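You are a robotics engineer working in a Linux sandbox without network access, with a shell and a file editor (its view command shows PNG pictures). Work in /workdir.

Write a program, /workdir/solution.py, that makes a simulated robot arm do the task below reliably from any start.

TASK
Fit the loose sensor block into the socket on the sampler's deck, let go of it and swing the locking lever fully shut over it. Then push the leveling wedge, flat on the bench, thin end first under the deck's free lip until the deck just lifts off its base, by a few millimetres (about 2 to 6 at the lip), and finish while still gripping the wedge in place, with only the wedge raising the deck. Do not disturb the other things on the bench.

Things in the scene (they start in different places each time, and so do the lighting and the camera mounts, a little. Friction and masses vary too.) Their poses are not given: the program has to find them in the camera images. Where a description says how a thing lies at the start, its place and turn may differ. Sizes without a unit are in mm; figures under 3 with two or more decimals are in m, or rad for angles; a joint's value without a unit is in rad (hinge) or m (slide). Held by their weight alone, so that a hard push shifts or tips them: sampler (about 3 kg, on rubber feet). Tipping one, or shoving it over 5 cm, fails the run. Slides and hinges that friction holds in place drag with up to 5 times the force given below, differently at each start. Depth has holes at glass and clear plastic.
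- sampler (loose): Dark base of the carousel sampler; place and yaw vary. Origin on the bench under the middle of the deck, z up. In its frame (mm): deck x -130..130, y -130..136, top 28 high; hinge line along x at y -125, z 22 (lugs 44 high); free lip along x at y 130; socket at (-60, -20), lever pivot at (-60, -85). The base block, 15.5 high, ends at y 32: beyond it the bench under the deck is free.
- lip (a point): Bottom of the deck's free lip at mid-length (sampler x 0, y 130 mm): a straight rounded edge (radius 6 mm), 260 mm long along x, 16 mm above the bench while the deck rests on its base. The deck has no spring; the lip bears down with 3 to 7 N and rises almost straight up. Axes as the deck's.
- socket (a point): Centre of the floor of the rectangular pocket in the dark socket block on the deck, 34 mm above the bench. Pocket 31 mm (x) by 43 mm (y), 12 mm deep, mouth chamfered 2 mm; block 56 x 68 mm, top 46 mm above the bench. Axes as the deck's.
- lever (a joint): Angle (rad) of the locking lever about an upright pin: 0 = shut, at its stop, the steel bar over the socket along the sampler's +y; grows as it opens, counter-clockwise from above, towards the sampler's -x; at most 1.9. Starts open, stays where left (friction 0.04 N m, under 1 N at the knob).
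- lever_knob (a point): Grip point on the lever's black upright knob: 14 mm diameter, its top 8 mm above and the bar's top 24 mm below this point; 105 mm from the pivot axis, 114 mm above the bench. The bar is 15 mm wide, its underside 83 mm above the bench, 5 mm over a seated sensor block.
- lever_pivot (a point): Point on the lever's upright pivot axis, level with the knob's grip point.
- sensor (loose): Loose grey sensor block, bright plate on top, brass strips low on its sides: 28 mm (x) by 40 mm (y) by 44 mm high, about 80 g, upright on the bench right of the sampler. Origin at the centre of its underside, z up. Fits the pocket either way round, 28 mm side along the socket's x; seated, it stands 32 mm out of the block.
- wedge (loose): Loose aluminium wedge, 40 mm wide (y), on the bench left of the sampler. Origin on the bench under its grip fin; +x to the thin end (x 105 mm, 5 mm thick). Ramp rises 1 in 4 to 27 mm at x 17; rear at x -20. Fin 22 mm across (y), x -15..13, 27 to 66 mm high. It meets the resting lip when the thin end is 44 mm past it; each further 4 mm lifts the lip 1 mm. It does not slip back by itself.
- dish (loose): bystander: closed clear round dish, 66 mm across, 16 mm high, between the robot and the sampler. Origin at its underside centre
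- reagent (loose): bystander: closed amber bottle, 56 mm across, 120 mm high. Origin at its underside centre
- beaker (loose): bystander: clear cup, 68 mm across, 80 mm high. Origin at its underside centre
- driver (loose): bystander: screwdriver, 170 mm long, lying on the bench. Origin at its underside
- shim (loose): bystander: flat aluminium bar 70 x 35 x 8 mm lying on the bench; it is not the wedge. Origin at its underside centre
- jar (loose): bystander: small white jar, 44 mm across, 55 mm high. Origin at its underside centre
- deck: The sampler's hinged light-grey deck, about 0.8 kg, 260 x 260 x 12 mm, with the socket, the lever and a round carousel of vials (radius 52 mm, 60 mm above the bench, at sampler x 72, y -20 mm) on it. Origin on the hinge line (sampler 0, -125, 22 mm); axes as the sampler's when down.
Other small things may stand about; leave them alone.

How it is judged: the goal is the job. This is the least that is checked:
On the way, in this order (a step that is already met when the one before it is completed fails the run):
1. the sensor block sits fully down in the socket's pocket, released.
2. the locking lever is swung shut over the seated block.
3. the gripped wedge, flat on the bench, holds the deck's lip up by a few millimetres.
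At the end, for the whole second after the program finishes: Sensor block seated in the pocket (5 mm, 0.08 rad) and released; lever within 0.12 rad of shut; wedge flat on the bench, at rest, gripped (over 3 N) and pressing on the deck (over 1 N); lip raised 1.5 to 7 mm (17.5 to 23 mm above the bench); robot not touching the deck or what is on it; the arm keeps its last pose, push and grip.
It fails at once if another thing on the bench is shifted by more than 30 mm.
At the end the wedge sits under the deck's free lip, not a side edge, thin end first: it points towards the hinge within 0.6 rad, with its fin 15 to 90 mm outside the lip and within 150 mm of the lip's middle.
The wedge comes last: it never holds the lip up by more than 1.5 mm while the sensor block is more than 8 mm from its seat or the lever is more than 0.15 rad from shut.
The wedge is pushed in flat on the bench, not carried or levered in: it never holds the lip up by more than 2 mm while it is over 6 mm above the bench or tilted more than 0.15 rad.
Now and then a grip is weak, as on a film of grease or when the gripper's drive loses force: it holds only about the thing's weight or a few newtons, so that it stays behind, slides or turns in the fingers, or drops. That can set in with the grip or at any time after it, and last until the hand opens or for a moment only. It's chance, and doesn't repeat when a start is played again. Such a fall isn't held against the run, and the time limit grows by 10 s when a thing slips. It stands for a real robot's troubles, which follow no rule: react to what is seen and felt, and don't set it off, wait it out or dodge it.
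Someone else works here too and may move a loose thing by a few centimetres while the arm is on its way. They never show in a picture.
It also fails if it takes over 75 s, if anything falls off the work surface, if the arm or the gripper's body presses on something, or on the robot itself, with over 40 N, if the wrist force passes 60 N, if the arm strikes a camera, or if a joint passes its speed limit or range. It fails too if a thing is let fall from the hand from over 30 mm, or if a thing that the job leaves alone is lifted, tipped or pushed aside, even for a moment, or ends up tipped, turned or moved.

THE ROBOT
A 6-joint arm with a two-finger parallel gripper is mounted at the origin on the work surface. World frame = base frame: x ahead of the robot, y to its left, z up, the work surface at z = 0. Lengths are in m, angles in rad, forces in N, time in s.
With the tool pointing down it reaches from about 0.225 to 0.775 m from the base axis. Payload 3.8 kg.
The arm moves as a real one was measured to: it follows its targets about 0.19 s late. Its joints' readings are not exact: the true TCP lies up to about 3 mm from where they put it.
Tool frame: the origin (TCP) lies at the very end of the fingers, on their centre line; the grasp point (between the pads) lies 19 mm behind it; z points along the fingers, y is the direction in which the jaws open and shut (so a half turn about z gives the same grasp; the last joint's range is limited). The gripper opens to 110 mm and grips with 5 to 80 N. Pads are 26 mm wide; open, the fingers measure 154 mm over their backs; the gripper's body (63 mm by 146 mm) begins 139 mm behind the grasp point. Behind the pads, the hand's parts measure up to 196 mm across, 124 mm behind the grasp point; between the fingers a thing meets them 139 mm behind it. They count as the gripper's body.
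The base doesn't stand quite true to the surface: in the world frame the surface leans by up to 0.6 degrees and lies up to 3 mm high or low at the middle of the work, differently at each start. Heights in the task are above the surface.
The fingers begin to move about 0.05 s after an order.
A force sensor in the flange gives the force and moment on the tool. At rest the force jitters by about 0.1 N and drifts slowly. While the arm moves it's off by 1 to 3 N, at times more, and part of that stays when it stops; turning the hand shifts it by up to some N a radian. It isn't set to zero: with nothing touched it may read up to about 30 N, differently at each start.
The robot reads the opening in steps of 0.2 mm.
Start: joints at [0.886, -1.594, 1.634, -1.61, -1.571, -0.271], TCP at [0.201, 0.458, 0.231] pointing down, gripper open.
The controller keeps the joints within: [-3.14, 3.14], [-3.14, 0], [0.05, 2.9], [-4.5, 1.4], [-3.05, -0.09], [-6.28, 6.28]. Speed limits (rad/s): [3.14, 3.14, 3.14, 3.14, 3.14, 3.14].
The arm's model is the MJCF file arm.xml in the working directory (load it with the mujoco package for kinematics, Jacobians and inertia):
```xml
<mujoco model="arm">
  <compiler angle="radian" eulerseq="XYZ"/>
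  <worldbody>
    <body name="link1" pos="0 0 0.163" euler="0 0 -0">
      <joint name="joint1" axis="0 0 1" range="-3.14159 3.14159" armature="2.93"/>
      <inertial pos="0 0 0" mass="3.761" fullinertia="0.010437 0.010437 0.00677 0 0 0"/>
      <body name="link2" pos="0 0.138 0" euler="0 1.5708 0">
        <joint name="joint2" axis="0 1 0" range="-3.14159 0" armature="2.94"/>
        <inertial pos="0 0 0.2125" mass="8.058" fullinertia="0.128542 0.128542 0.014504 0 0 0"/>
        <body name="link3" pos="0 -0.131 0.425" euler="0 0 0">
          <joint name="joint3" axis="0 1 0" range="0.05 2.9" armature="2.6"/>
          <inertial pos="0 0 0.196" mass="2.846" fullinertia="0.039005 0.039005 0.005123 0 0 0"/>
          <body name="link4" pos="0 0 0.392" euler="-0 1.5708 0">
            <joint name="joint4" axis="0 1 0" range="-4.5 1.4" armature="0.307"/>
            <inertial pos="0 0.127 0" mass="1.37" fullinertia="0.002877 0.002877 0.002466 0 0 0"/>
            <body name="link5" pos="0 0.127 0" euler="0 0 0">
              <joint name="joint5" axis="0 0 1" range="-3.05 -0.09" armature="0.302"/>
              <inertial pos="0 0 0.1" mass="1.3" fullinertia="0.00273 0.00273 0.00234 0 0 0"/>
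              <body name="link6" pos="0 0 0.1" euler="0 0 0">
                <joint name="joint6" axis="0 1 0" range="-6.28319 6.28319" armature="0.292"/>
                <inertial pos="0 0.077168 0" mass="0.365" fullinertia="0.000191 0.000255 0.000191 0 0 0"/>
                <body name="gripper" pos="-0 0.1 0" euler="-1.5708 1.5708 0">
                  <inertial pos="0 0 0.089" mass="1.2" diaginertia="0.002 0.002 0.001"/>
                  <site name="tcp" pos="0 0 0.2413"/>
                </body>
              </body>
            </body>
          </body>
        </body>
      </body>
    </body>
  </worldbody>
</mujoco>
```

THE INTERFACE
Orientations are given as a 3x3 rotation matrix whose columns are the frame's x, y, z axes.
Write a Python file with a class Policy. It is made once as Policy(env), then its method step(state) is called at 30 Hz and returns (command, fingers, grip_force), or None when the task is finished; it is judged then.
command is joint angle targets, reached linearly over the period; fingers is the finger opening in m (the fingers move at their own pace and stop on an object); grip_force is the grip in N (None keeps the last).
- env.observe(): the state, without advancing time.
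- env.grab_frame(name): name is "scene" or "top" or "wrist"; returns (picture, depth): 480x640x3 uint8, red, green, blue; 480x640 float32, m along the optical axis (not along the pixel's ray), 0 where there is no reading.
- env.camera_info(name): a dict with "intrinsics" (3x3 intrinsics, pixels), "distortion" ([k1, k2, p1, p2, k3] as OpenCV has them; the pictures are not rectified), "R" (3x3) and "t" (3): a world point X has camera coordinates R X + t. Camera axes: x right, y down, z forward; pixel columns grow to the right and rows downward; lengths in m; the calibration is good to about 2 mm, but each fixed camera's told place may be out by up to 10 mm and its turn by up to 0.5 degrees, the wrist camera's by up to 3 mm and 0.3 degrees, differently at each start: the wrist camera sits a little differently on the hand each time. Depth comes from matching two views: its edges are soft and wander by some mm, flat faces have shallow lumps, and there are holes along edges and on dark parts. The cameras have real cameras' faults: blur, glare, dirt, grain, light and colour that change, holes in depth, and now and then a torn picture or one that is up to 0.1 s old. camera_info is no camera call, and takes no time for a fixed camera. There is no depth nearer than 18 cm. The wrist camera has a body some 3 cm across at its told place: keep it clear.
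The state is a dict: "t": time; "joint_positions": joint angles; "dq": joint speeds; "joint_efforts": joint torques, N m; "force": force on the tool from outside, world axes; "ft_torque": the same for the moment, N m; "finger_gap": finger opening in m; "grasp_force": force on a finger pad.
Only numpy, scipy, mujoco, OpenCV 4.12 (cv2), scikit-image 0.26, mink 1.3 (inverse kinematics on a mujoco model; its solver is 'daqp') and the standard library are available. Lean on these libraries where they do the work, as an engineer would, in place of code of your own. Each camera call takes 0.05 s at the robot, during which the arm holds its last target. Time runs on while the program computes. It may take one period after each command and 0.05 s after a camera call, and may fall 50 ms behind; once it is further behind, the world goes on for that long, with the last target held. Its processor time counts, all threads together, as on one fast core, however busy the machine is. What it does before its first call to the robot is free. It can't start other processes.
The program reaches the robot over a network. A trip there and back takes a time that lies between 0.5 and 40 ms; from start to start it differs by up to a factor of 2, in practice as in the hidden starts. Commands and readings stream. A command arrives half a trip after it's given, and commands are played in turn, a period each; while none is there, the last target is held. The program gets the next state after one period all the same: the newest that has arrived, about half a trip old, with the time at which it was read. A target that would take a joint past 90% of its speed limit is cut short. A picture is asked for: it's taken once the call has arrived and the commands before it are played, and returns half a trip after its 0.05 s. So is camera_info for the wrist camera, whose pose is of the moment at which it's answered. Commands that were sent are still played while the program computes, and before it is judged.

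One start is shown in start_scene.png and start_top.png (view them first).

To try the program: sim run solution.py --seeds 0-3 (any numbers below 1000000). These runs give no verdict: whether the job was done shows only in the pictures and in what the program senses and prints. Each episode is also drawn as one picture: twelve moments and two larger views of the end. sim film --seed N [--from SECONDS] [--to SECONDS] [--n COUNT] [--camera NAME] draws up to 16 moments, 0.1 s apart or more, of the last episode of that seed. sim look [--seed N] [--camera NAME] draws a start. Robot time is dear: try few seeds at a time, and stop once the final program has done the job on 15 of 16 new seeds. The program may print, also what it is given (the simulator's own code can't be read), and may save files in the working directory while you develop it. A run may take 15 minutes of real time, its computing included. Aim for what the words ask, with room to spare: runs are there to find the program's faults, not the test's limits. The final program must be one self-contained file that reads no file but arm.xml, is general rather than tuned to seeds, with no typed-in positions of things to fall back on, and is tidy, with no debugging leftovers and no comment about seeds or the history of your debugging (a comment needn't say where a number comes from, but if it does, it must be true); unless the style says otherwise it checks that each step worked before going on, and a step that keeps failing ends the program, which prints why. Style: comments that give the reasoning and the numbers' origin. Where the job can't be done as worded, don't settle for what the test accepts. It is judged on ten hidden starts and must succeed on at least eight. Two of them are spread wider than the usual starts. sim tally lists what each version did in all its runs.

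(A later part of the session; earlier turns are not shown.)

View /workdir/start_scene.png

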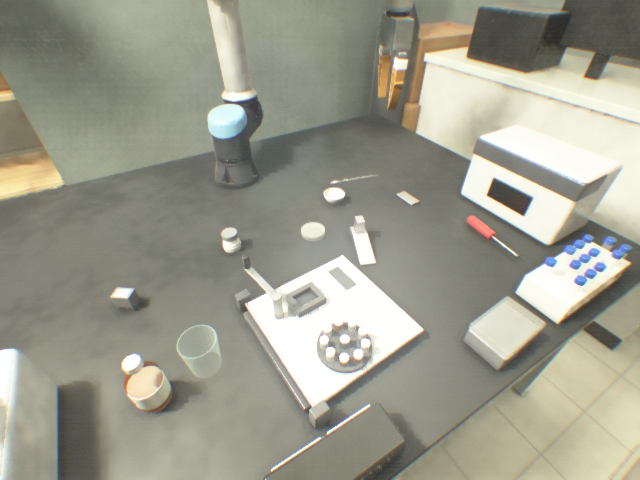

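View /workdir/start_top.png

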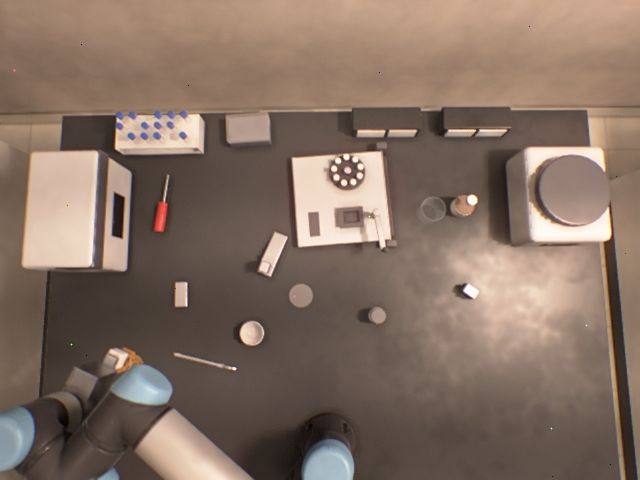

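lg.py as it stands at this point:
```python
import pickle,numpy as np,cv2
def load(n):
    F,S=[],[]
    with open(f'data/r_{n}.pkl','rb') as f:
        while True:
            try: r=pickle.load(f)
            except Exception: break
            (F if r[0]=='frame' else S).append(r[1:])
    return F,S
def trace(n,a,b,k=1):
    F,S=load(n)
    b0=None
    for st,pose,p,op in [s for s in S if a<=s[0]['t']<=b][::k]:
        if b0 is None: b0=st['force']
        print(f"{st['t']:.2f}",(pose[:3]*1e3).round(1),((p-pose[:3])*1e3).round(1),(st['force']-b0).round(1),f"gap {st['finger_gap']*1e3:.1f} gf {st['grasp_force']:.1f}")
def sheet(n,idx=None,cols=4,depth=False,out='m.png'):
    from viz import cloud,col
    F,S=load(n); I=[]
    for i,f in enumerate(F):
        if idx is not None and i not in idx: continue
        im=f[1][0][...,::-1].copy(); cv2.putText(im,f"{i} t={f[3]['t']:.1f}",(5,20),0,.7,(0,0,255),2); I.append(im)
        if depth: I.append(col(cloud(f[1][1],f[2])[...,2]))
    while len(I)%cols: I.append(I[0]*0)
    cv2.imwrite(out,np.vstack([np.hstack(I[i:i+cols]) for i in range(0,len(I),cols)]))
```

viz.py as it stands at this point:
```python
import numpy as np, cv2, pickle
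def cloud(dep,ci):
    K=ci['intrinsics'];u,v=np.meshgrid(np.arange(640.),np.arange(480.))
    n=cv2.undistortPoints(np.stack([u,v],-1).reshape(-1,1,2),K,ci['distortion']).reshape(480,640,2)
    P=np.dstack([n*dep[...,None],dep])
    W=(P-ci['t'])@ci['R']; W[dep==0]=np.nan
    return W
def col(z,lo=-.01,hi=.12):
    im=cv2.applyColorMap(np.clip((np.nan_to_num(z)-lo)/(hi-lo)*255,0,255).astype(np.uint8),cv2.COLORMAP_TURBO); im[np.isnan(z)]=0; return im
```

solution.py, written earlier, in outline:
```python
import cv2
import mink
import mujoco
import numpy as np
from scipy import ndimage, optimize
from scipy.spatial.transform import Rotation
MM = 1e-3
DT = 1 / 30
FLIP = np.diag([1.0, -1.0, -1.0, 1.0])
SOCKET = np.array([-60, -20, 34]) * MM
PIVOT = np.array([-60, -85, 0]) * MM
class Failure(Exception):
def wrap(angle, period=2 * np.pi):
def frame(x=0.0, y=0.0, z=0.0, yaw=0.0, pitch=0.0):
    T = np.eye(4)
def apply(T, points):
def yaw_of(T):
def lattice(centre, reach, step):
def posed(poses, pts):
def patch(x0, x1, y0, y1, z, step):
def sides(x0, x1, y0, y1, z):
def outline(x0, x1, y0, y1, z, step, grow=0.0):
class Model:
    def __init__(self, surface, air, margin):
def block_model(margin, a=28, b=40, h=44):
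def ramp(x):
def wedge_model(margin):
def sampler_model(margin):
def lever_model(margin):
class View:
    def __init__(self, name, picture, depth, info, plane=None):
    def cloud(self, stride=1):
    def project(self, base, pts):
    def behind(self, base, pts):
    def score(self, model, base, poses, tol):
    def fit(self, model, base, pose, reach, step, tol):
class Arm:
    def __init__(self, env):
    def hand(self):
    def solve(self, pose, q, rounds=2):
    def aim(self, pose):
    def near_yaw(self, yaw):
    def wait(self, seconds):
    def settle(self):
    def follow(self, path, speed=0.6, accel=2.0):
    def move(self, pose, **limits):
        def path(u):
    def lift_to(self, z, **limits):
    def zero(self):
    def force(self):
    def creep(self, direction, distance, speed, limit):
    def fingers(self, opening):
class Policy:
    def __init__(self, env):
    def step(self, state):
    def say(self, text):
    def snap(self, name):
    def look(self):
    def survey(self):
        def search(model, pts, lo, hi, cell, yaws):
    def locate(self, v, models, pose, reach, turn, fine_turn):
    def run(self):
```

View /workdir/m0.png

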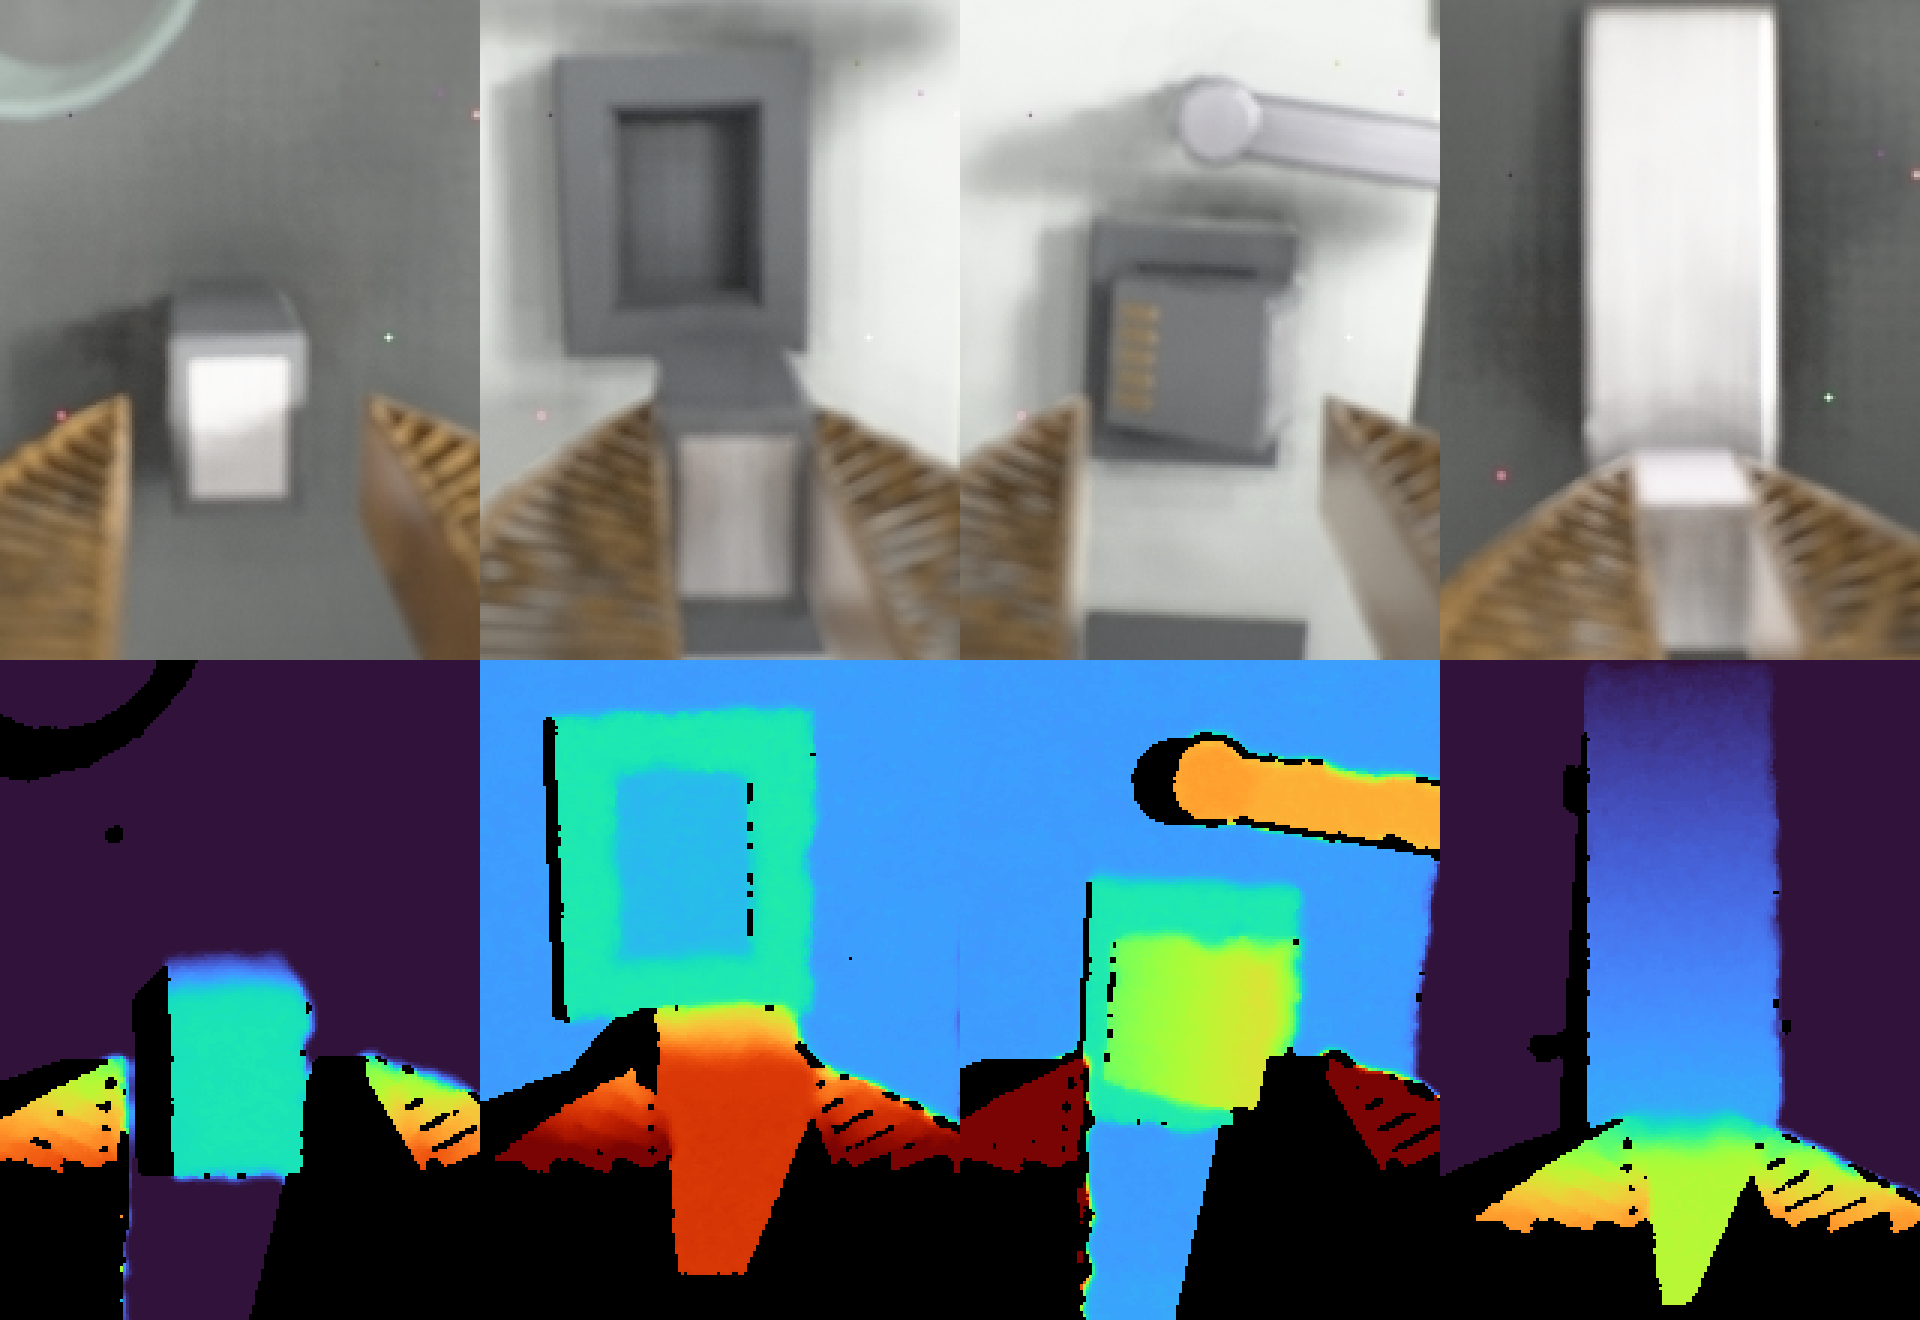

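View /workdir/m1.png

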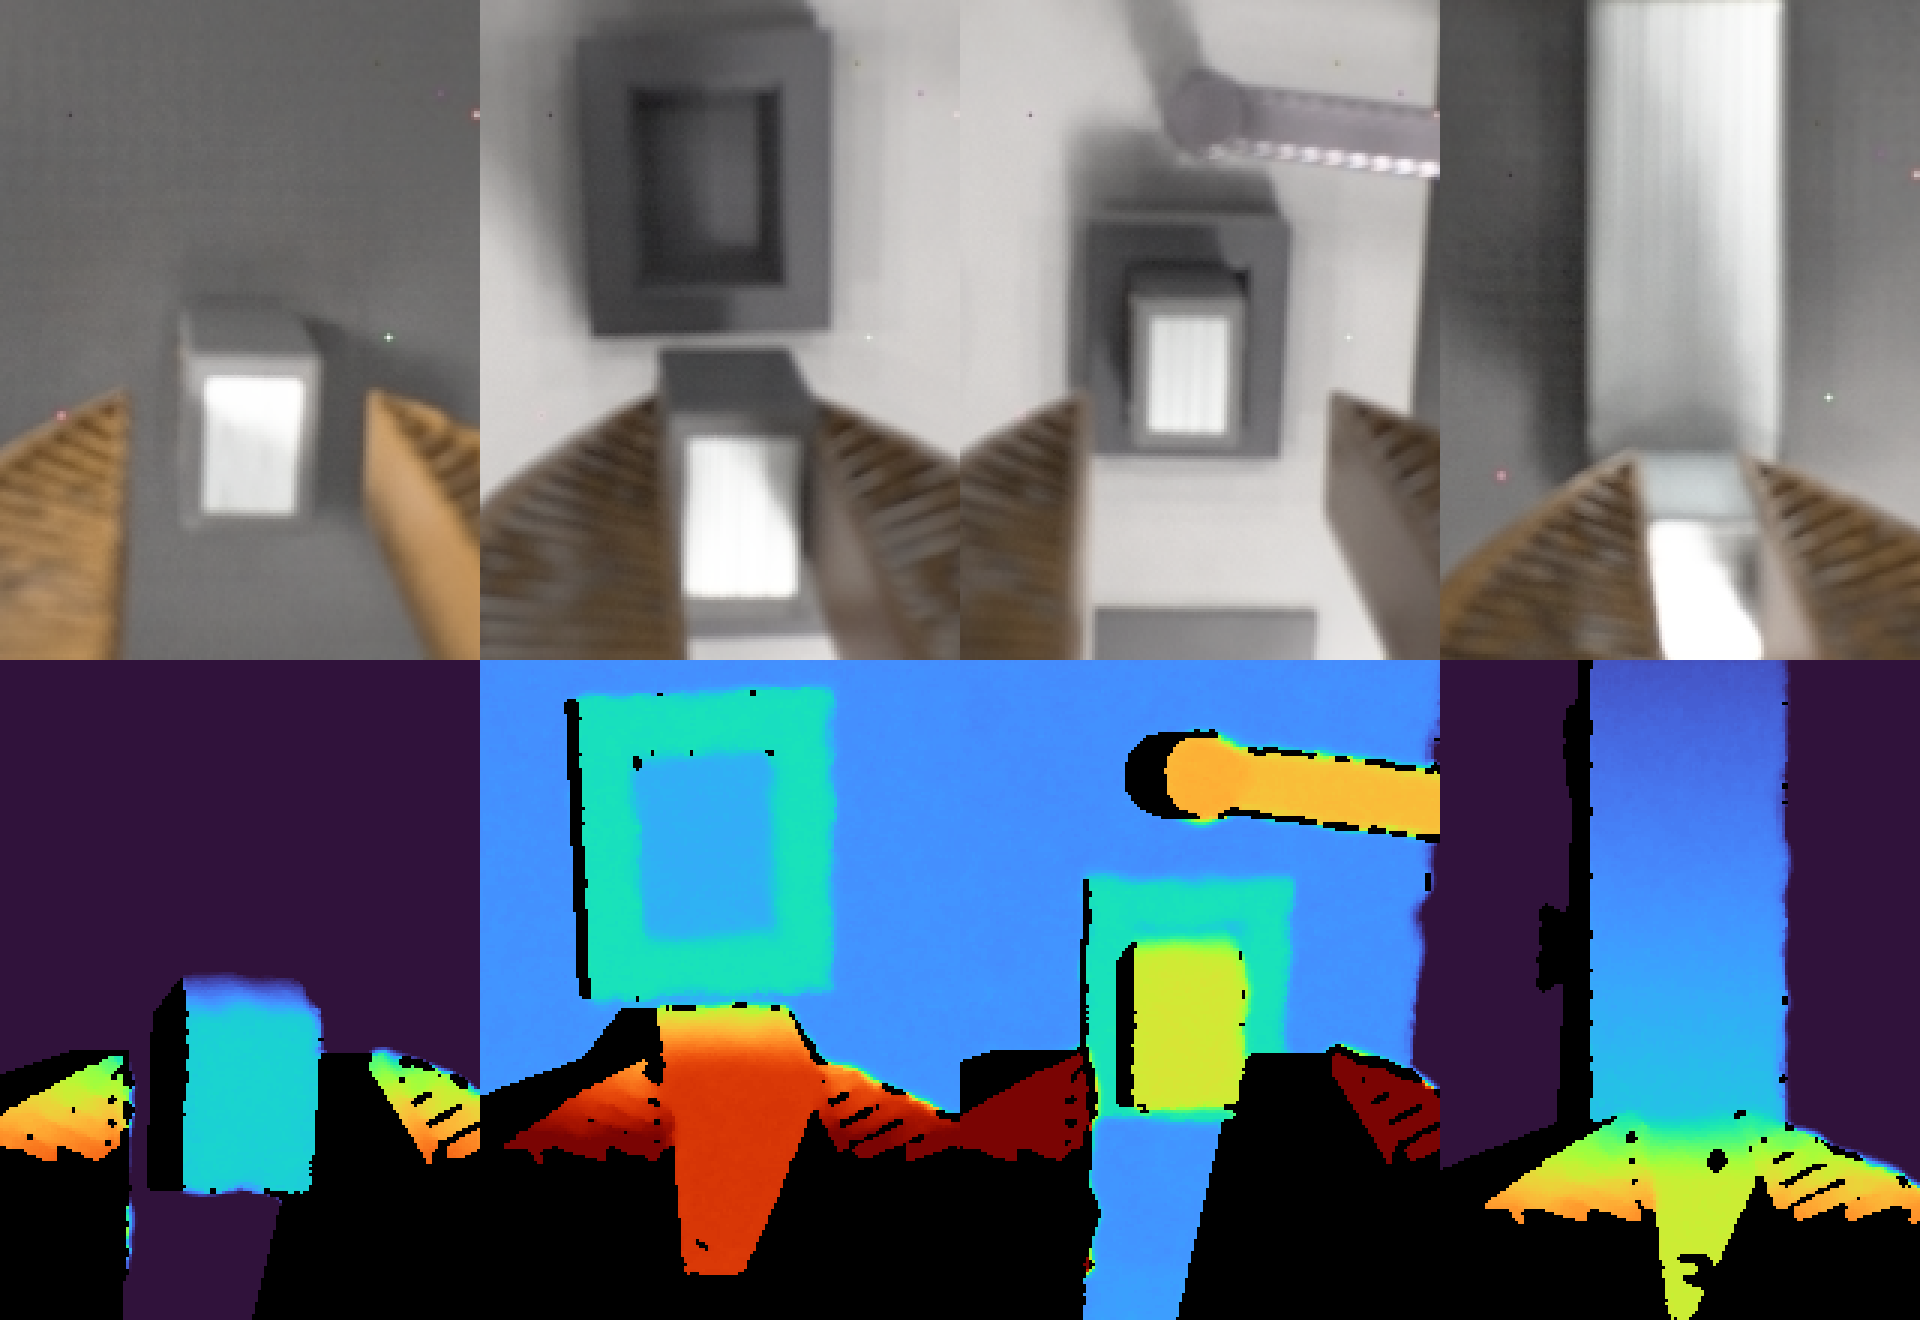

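```bash
cd /workdir; cat > t3.py <<'E'
from lg import *
from solution import *
from viz import col
def edge_set(segments, step=8):
    """segments: (a,b,sign) going anticlockwise; returns centres, along, outward, sign"""
    rows=[]
    for a,b,sign in segments:
        a,b=np.array(a,float),np.array(b,float); L=np.linalg.norm(b-a); n=max(2,round((L-4)/step)); t=(b-a)/L
        out=np.array([t[1],-t[0],0]); out/=np.linalg.norm(out)
        for s in 2+(np.arange(n)+.5)*(L-4)/n: rows.append([*(a+s*t)*MM,*(t*(L-4)/n*MM),*(out*sign)])
    return np.array(rows).reshape(-1,3,3)
def trace_(v,E,base,pose,reach):
    T=base@frame(*pose)
    offs=np.arange(-reach,reach+1e-6,.25*MM)
    pts=E[:,None,None,0]+np.linspace(-.4,.4,7)[None,:,None,None]*E[:,None,None,1]+offs[None,None,:,None]*E[:,None,None,2]
    u,w,z=v.project(T,pts.astype(np.float32))
    g=cv2.GaussianBlur(v.picture.astype(np.float32).mean(2),(0,0),.7)
    prof=ndimage.map_coordinates(g,[w,u],order=1,cval=np.nan).mean(1)
    fall=-np.gradient(prof,axis=1)*4
    fall=np.nan_to_num(fall)
    k=fall.argmax(1); st=fall.max(1)
    return offs[k],st,(k>0)&(k<len(offs)-1)&(st>2.5)
def refine(v,E,base,pose,reaches=(4*MM,2*MM)):
    pose=np.array(pose,float)
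    for reach in reaches:
        o,st,ok=trace_(v,E,base,pose,reach)
        p,n=E[ok,0],E[ok,2]
        A=np.column_stack([n[:,0],n[:,1],p[:,0]*n[:,1]-p[:,1]*n[:,0]])
        r=optimize.least_squares(lambda d:A@d-o[ok],np.zeros(3),jac=lambda d:A,loss='soft_l1',f_scale=.4*MM,x_scale=[1,1,10],gtol=1e-14)
        d=r.x; pose[:3]+=frame(*pose)[:3,:2]@d[:2]; pose[3]+=d[2]
    o,st,ok=trace_(v,E,base,pose,reach)
    return pose,o,ok,st
S_=lambda box,sign:[(a,b,sign) for a,b in sides(*box)]
ES={'sock':S_((-88,-32,-54,14,46),-1),'mouth':S_((-77.5,-42.5,-43.5,3.5,46),-1),'deck':S_((-130,130,-130,136,28),1)}
if __name__=='__main__':
  out=[]
  for n,S0,B0 in (('633691',[0.6472,0.0533,0,6.16,0],[0.6011,-0.2467,0,2.857,0]),('474840',[0.6209,-0.0704,0,6.2331,0],[0.4491,-0.4008,0,2.1486,0])):
    F,S=load(n)
    for i in (5,8,9,10,15):
        f=F[i]; v=View(f[0],*f[1],f[2])
        segs=sum(ES.values(),[]); sets=[edge_set([s],8 if j<8 else 20) for j,s in enumerate(segs)]; E=np.vstack(sets)
        P1,q=v.fit(sampler_model(2.5),v.bench,S0,(.01,.01,0,.08,0),(.00125,.00125,1,.01,1),.003)
        P,o,ok,st=refine(v,E,v.bench,P1)
        ix=np.cumsum([0]+[len(s) for s in sets])
        print(n,i,P1.round(4),round(q,2),P.round(4),[round(float(np.median(o[a:b][ok[a:b]]))*1e3,1) if ok[a:b].any() else None for a,b in zip(ix,ix[1:])])
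        if i in(5,15):
            im=cv2.resize(v.picture[...,::-1],None,fx=1.5,fy=1.5)
            u,w,_=v.project(v.bench@frame(*P),E[:,0])
            for a,b,k in zip(u,w,ok): cv2.circle(im,(int(a*1.5+.75),int(b*1.5+.75)),2,(0,255,0) if k else (0,0,255),-1)
            out.append(im)
    for i in (1,2,3,4,5,6):
        f=F[i]; v=View(f[0],*f[1],f[2]); E=edge_set(S_((-10,10,-16,16,44),1),5)
        if i<3: base,P0=v.bench,B0
        else:
            base=f[4]; P0,q=v.fit(block_model(2),base,[0,0,-.017,np.pi/2,0],(.006,.005,.008,0,0),(.001,.001,.001,1,1),.002); print(P0.round(4),q)
        P,o,ok,st=refine(v,E,base,P0); print(i,P.round(4),(o*1e3).round(1),st.round(0))
  cv2.imwrite('m.png',np.vstack([np.hstack(out[:2]),np.hstack(out[2:])]))
E
python t3.py
```

View /workdir/m.png

```text
633691 5 [0.6479 0.0495 0.     6.1325 0.    ] 0.72 [0.6469 0.0506 0.     6.1349 0.    ] [0.5, -0.8, -0.5, 0.0, 1.4, None, 1.0, 0.3, None, -0.5, -0.5, 0.3]
633691 8 [0.6459 0.0526 0.     6.1466 0.    ] 0.65 [0.6461 0.0513 0.     6.1369 0.    ] [0.6, 0.0, -0.2, -0.1, -0.4, None, None, None, None, -0.2, -1.0, 0.0]
633691 9 [0.6455 0.0538 0.     6.1289 0.    ] 0.81 [0.6447 0.0532 0.     6.1364 0.    ] [0.7, -0.8, -0.6, 0.0, -0.4, None, None, -1.8, None, None, -1.0, 0.3]
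633691 10 [0.6475 0.0507 0.     6.1349 0.    ] 0.68 [0.6468 0.0509 0.     6.1326 0.    ] [0.3, -0.2, -0.5, -0.1, 0.0, None, -1.8, 0.0, None, -0.2, -0.5, 0.0]
633691 15 [0.6523 0.0506 0.     6.14   0.    ] 0.61 [0.6508 0.0507 0.     6.1347 0.    ] [None, None, None, None, None, None, None, None, None, -0.2, 0.0, -0.2]
1 [ 0.6035 -0.2494  0.      2.8628  0.    ] [ 2.   2.   2.   2.   2.   2.   2.   2.  -1.2  0.3  0.3  0.3 -0.2  0.
  0.   0.   0.   0. ] [ 8.  7.  7.  0.  0.  0.  0.  0.  1. 24. 24. 22. 30. 37. 38. 39. 38. 37.]
2 [ 0.6011 -0.2455  0.      2.8415  0.    ] [-0.5 -0.5 -0.5  0.5  0.5  0.5 -0.2  0.5  0.3 -0.5 -0.5 -0.5  0.3  0.3
  0.3  0.3  0.3  0.3] [29. 30. 28. 31. 32. 32. 34. 31. 28. 33. 32. 30. 32. 35. 39. 34. 34. 35.]
[ 1.0000e-04  8.0000e-04 -1.6300e-02  1.5708e+00  0.0000e+00] 0.7505427
3 [ 7.0000e-04 -0.0000e+00 -1.6300e-02  1.5762e+00  0.0000e+00] [-0.5 -0.5 -0.5  0.   0.  -0.2 -0.2 -0.2  0.3 -0.8 -0.5 -0.5  0.   0.
  0.   0.   0.   0. ] [34. 34. 32. 32. 30. 27. 27. 27. 31. 27. 25. 28. 36. 33. 28. 27. 27. 27.]
[ 5.0000e-04  1.8000e-03 -1.6200e-02  1.5708e+00  0.0000e+00] 0.7434672
4 [ 7.0000e-04 -0.0000e+00 -1.6200e-02  1.5746e+00  0.0000e+00] [-0.5 -0.5 -0.5  0.   0.  -0.2 -0.2 -0.2  0.  -0.5 -0.5 -0.5  0.   0.
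 -0.2 -0.2 -0.2  0.3] [31. 31. 29. 28. 27. 25. 25. 24. 28. 29. 29. 33. 34. 29. 25. 24. 24. 24.]
[ 1.0000e-04  1.0000e-04 -1.6700e-02  1.5708e+00  0.0000e+00] 0.75667214
5 [ 8.0000e-04 -1.0000e-04 -1.6700e-02  1.5734e+00  0.0000e+00] [-0.5 -0.5 -0.5  0.  -0.2  0.  -0.2 -0.2 -0.2 -0.5 -0.5 -0.5  0.  -0.2
 -0.2 -0.2 -0.2 -0.2] [25. 25. 24. 22. 21. 19. 20. 20. 18. 21. 26. 25. 26. 24. 23. 23. 22. 19.]
[ 4.0000e-04  4.0000e-04 -1.6500e-02  1.5708e+00  0.0000e+00] 0.75365055
6 [ 7.0000e-04 -1.0000e-04 -1.6500e-02  1.5836e+00  0.0000e+00] [-0.8 -0.5 -0.5  0.   0.  -0.2  0.  -0.2  0.  -0.8 -0.5 -0.5  0.  -0.2
 -0.2 -0.2  0.   0. ] [24. 23. 22. 21. 20. 18. 18. 18. 17. 20. 24. 23. 23. 21. 21. 19. 19. 17.]
474840 5 [ 0.6209 -0.0722  0.      6.215   0.    ] 0.75 [ 0.62   -0.072   0.      6.2158  0.    ] [0.7, -0.2, -0.5, 0.0, None, 1.3, 0.4, 0.7, None, -1.0, -0.8, -0.2]
474840 8 [ 0.6197 -0.0704  0.      6.2204  0.    ] 0.68 [ 0.6193 -0.0702  0.      6.223   0.    ] [0.3, -0.2, 0.5, 0.0, -0.2, -1.2, None, -1.2, -1.2, -0.5, None, -0.1]
474840 9 [ 0.6217 -0.0689  0.      6.206   0.    ] 0.85 [ 0.6211 -0.0693  0.      6.2099  0.    ] [0.6, -0.8, 0.3, -0.2, 0.3, None, 0.5, 0.5, None, None, -1.8, 0.0]
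474840 10 [ 0.6207 -0.0715  0.      6.2098  0.    ] 0.72 [ 0.62   -0.0714  0.      6.2178  0.    ] [0.3, -1.0, 0.0, 0.0, 1.3, -1.2, -1.2, -1.0, None, -0.8, -1.1, -0.2]
474840 15 [ 0.623  -0.0707  0.      6.2132  0.    ] 0.61 [ 0.6227 -0.0707  0.      6.2128  0.    ] [None, None, None, None, None, None, None, None, None, -0.8, 0.0, -0.8]
1 [ 0.4487 -0.4019  0.      2.1486  0.    ] [-0.5 -0.5 -0.5  0.3  0.3  0.3  0.   0.   0.3 -0.5 -0.5 -0.5  0.7  0.7
  0.7  0.7  0.7  0.5] [24. 23. 25. 24. 25. 25. 25. 25. 24. 26. 27. 27. 30. 30. 30. 30. 29. 28.]
2 [ 0.4489 -0.4015  0.      2.139   0.    ] [-0.8 -1.  -0.5  0.5  0.3  0.   0.  -0.2  0.  -0.8 -0.8 -1.  -0.2  0.
 -0.2  0.   0.3  0.3] [38. 38. 36. 43. 42. 38. 38. 38. 37. 32. 33. 34. 39. 40. 38. 42. 40. 39.]
[ 1.0000e-04  2.0000e-03 -1.6700e-02  1.5708e+00  0.0000e+00] 0.75191754
3 [ 6.0000e-04  6.0000e-04 -1.6700e-02  1.5713e+00  0.0000e+00] [-0.8 -0.8 -0.8 -0.2  0.  -0.2 -0.2  0.   0.  -1.  -0.8 -0.8  0.   0.
  0.   0.  -0.2 -0.2] [33. 33. 33. 35. 36. 34. 34. 44. 48. 41. 37. 38. 40. 36. 41. 38. 39. 38.]
[ 3.0000e-04  2.0000e-03 -1.6400e-02  1.5708e+00  0.0000e+00] 0.74041617
4 [ 6.0000e-04  7.0000e-04 -1.6400e-02  1.5613e+00  0.0000e+00] [-0.8 -0.8 -0.8 -0.2  0.  -0.2 -0.2  0.   0.3 -0.8 -0.8 -1.   0.3 -0.2
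  0.   0.   0.  -0.2] [34. 36. 35. 37. 38. 36. 35. 44. 45. 41. 36. 37. 41. 36. 41. 43. 41. 39.]
[-1.0000e-04  2.0000e-03 -1.6800e-02  1.5708e+00  0.0000e+00] 0.7627292
5 [ 1.100e-03  7.000e-04 -1.680e-02  1.558e+00  0.000e+00] [-0.8 -0.8 -0.8  0.7  0.5  0.3  0.  -0.2 -0.2 -0.8 -0.8 -0.8 -0.5 -0.8
  0.   0.5  0.5  0.3] [55. 55. 56. 62. 73. 64. 41. 32. 26. 32. 45. 49. 43. 46. 50. 59. 66. 76.]
[-2.0000e-04  1.9000e-03 -1.6800e-02  1.5708e+00  0.0000e+00] 0.75903857
6 [ 1.0000e-03  6.0000e-04 -1.6800e-02  1.5644e+00  0.0000e+00] [-0.8 -0.8 -0.8  0.7  0.5  0.  -0.8 -0.5 -0.2 -0.8 -0.8 -0.8 -0.5 -0.5
  0.   0.3  0.3  0.3] [54. 53. 55. 63. 70. 68. 49. 35. 26. 32. 48. 48. 44. 47. 53. 62. 70. 79.]
```

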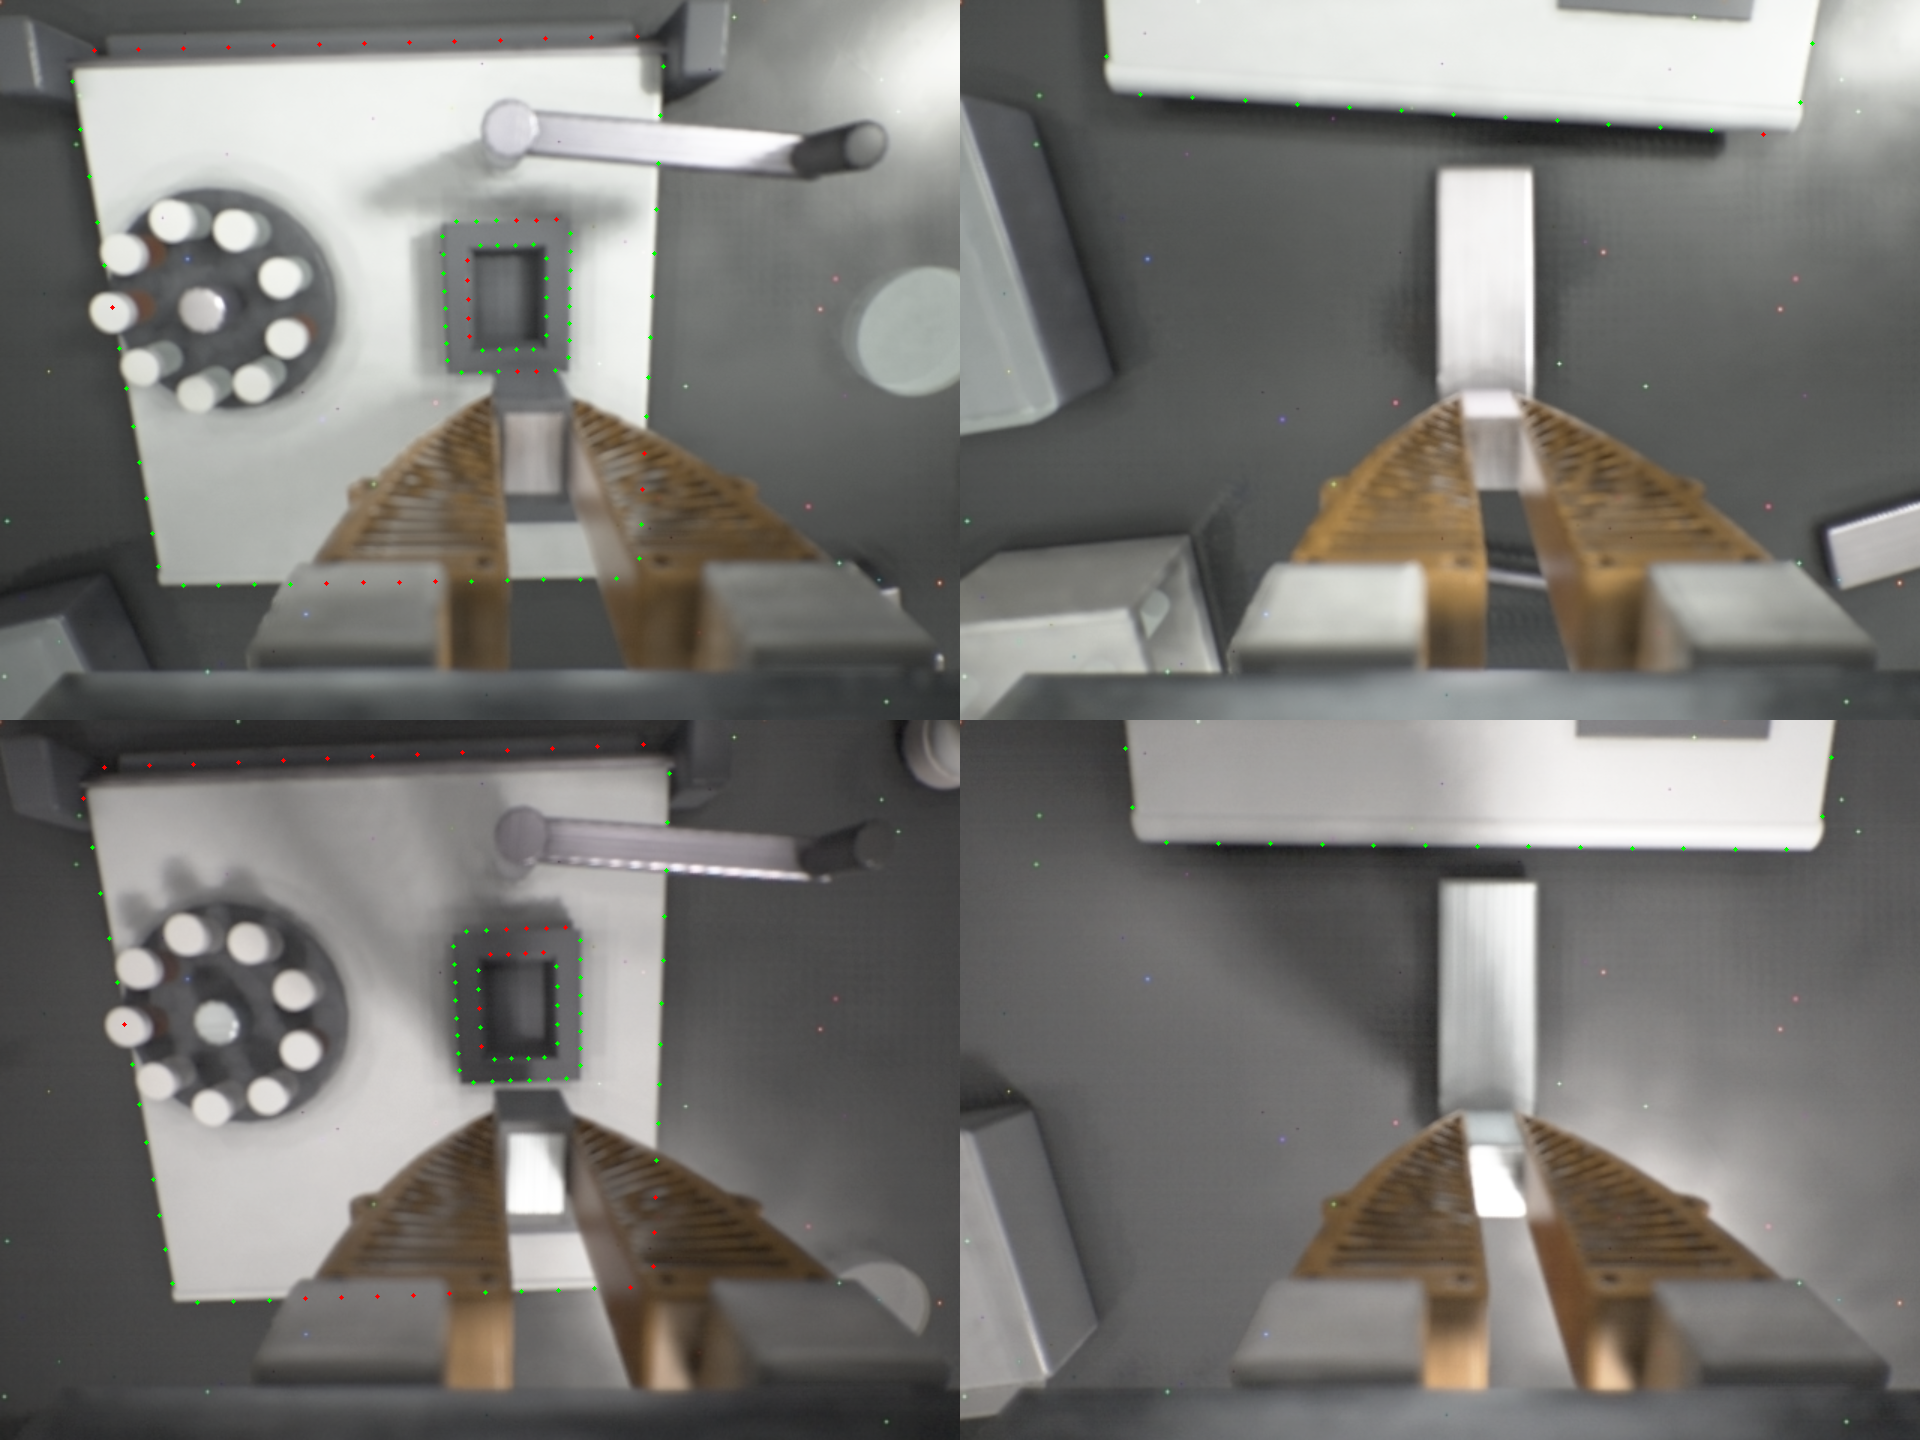

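```bash
cd /workdir; cat > t4.py <<'E'
from lg import *
from solution import *
F,S=load('474840'); f=F[1]; v=View(f[0],*f[1],f[2]); print(f[3]['finger_gap'])
p=apply(np.linalg.inv(f[4]),v.cloud())*1e3; p=p[p[:,2]>-5]
for z in range(-5,55,5):
    q=p[(p[:,2]>z)&(p[:,2]<z+5)&(abs(p[:,1])<100)]
    if len(q): print(z,len(q),np.percentile(q[:,0],[2,50,98]).round(1),np.percentile(abs(q[:,1]),[2,98]).round(1))
y,z=np.meshgrid(np.arange(-110,110,.25),np.arange(150,-10,-.25))
P=np.dstack([np.full_like(y,-13),y,z]).astype(np.float32)*1e-3
u,w,_=v.project(f[4],P); im=cv2.remap(v.picture[...,::-1],u,w,cv2.INTER_LINEAR)
im[::40]=(0,255,0); im[:,::40]=(0,255,0); cv2.imwrite('m.png',im)
E
python t4.py
```

View /workdir/m.png

```text
0.110048
-5 16 [-12.9 -10.2  12.4] [54.4 81. ]
0 98 [-14.   -9.5   8.4] [54.1 73.9]
5 210 [-14.9  -6.1   8.8] [53.2 65.2]
10 270 [-15.1  -9.2   8.8] [52.8 72.8]
15 328 [-14.9 -10.3   9.4] [52.8 70.3]
20 390 [-14.9 -10.3   9.9] [52.8 80.9]
25 390 [-14.8 -10.8   9.9] [52.7 71. ]
30 491 [-15.  -11.3   9.9] [53.  72.6]
35 478 [-15.  -12.5   9.5] [53.1 73.8]
40 586 [-15.2 -12.6   8.9] [53.2 75.8]
45 718 [-15.  -12.4   9.6] [53.4 79.2]
50 466 [-14.9  -5.9   9.6] [53.5 78.3]
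```

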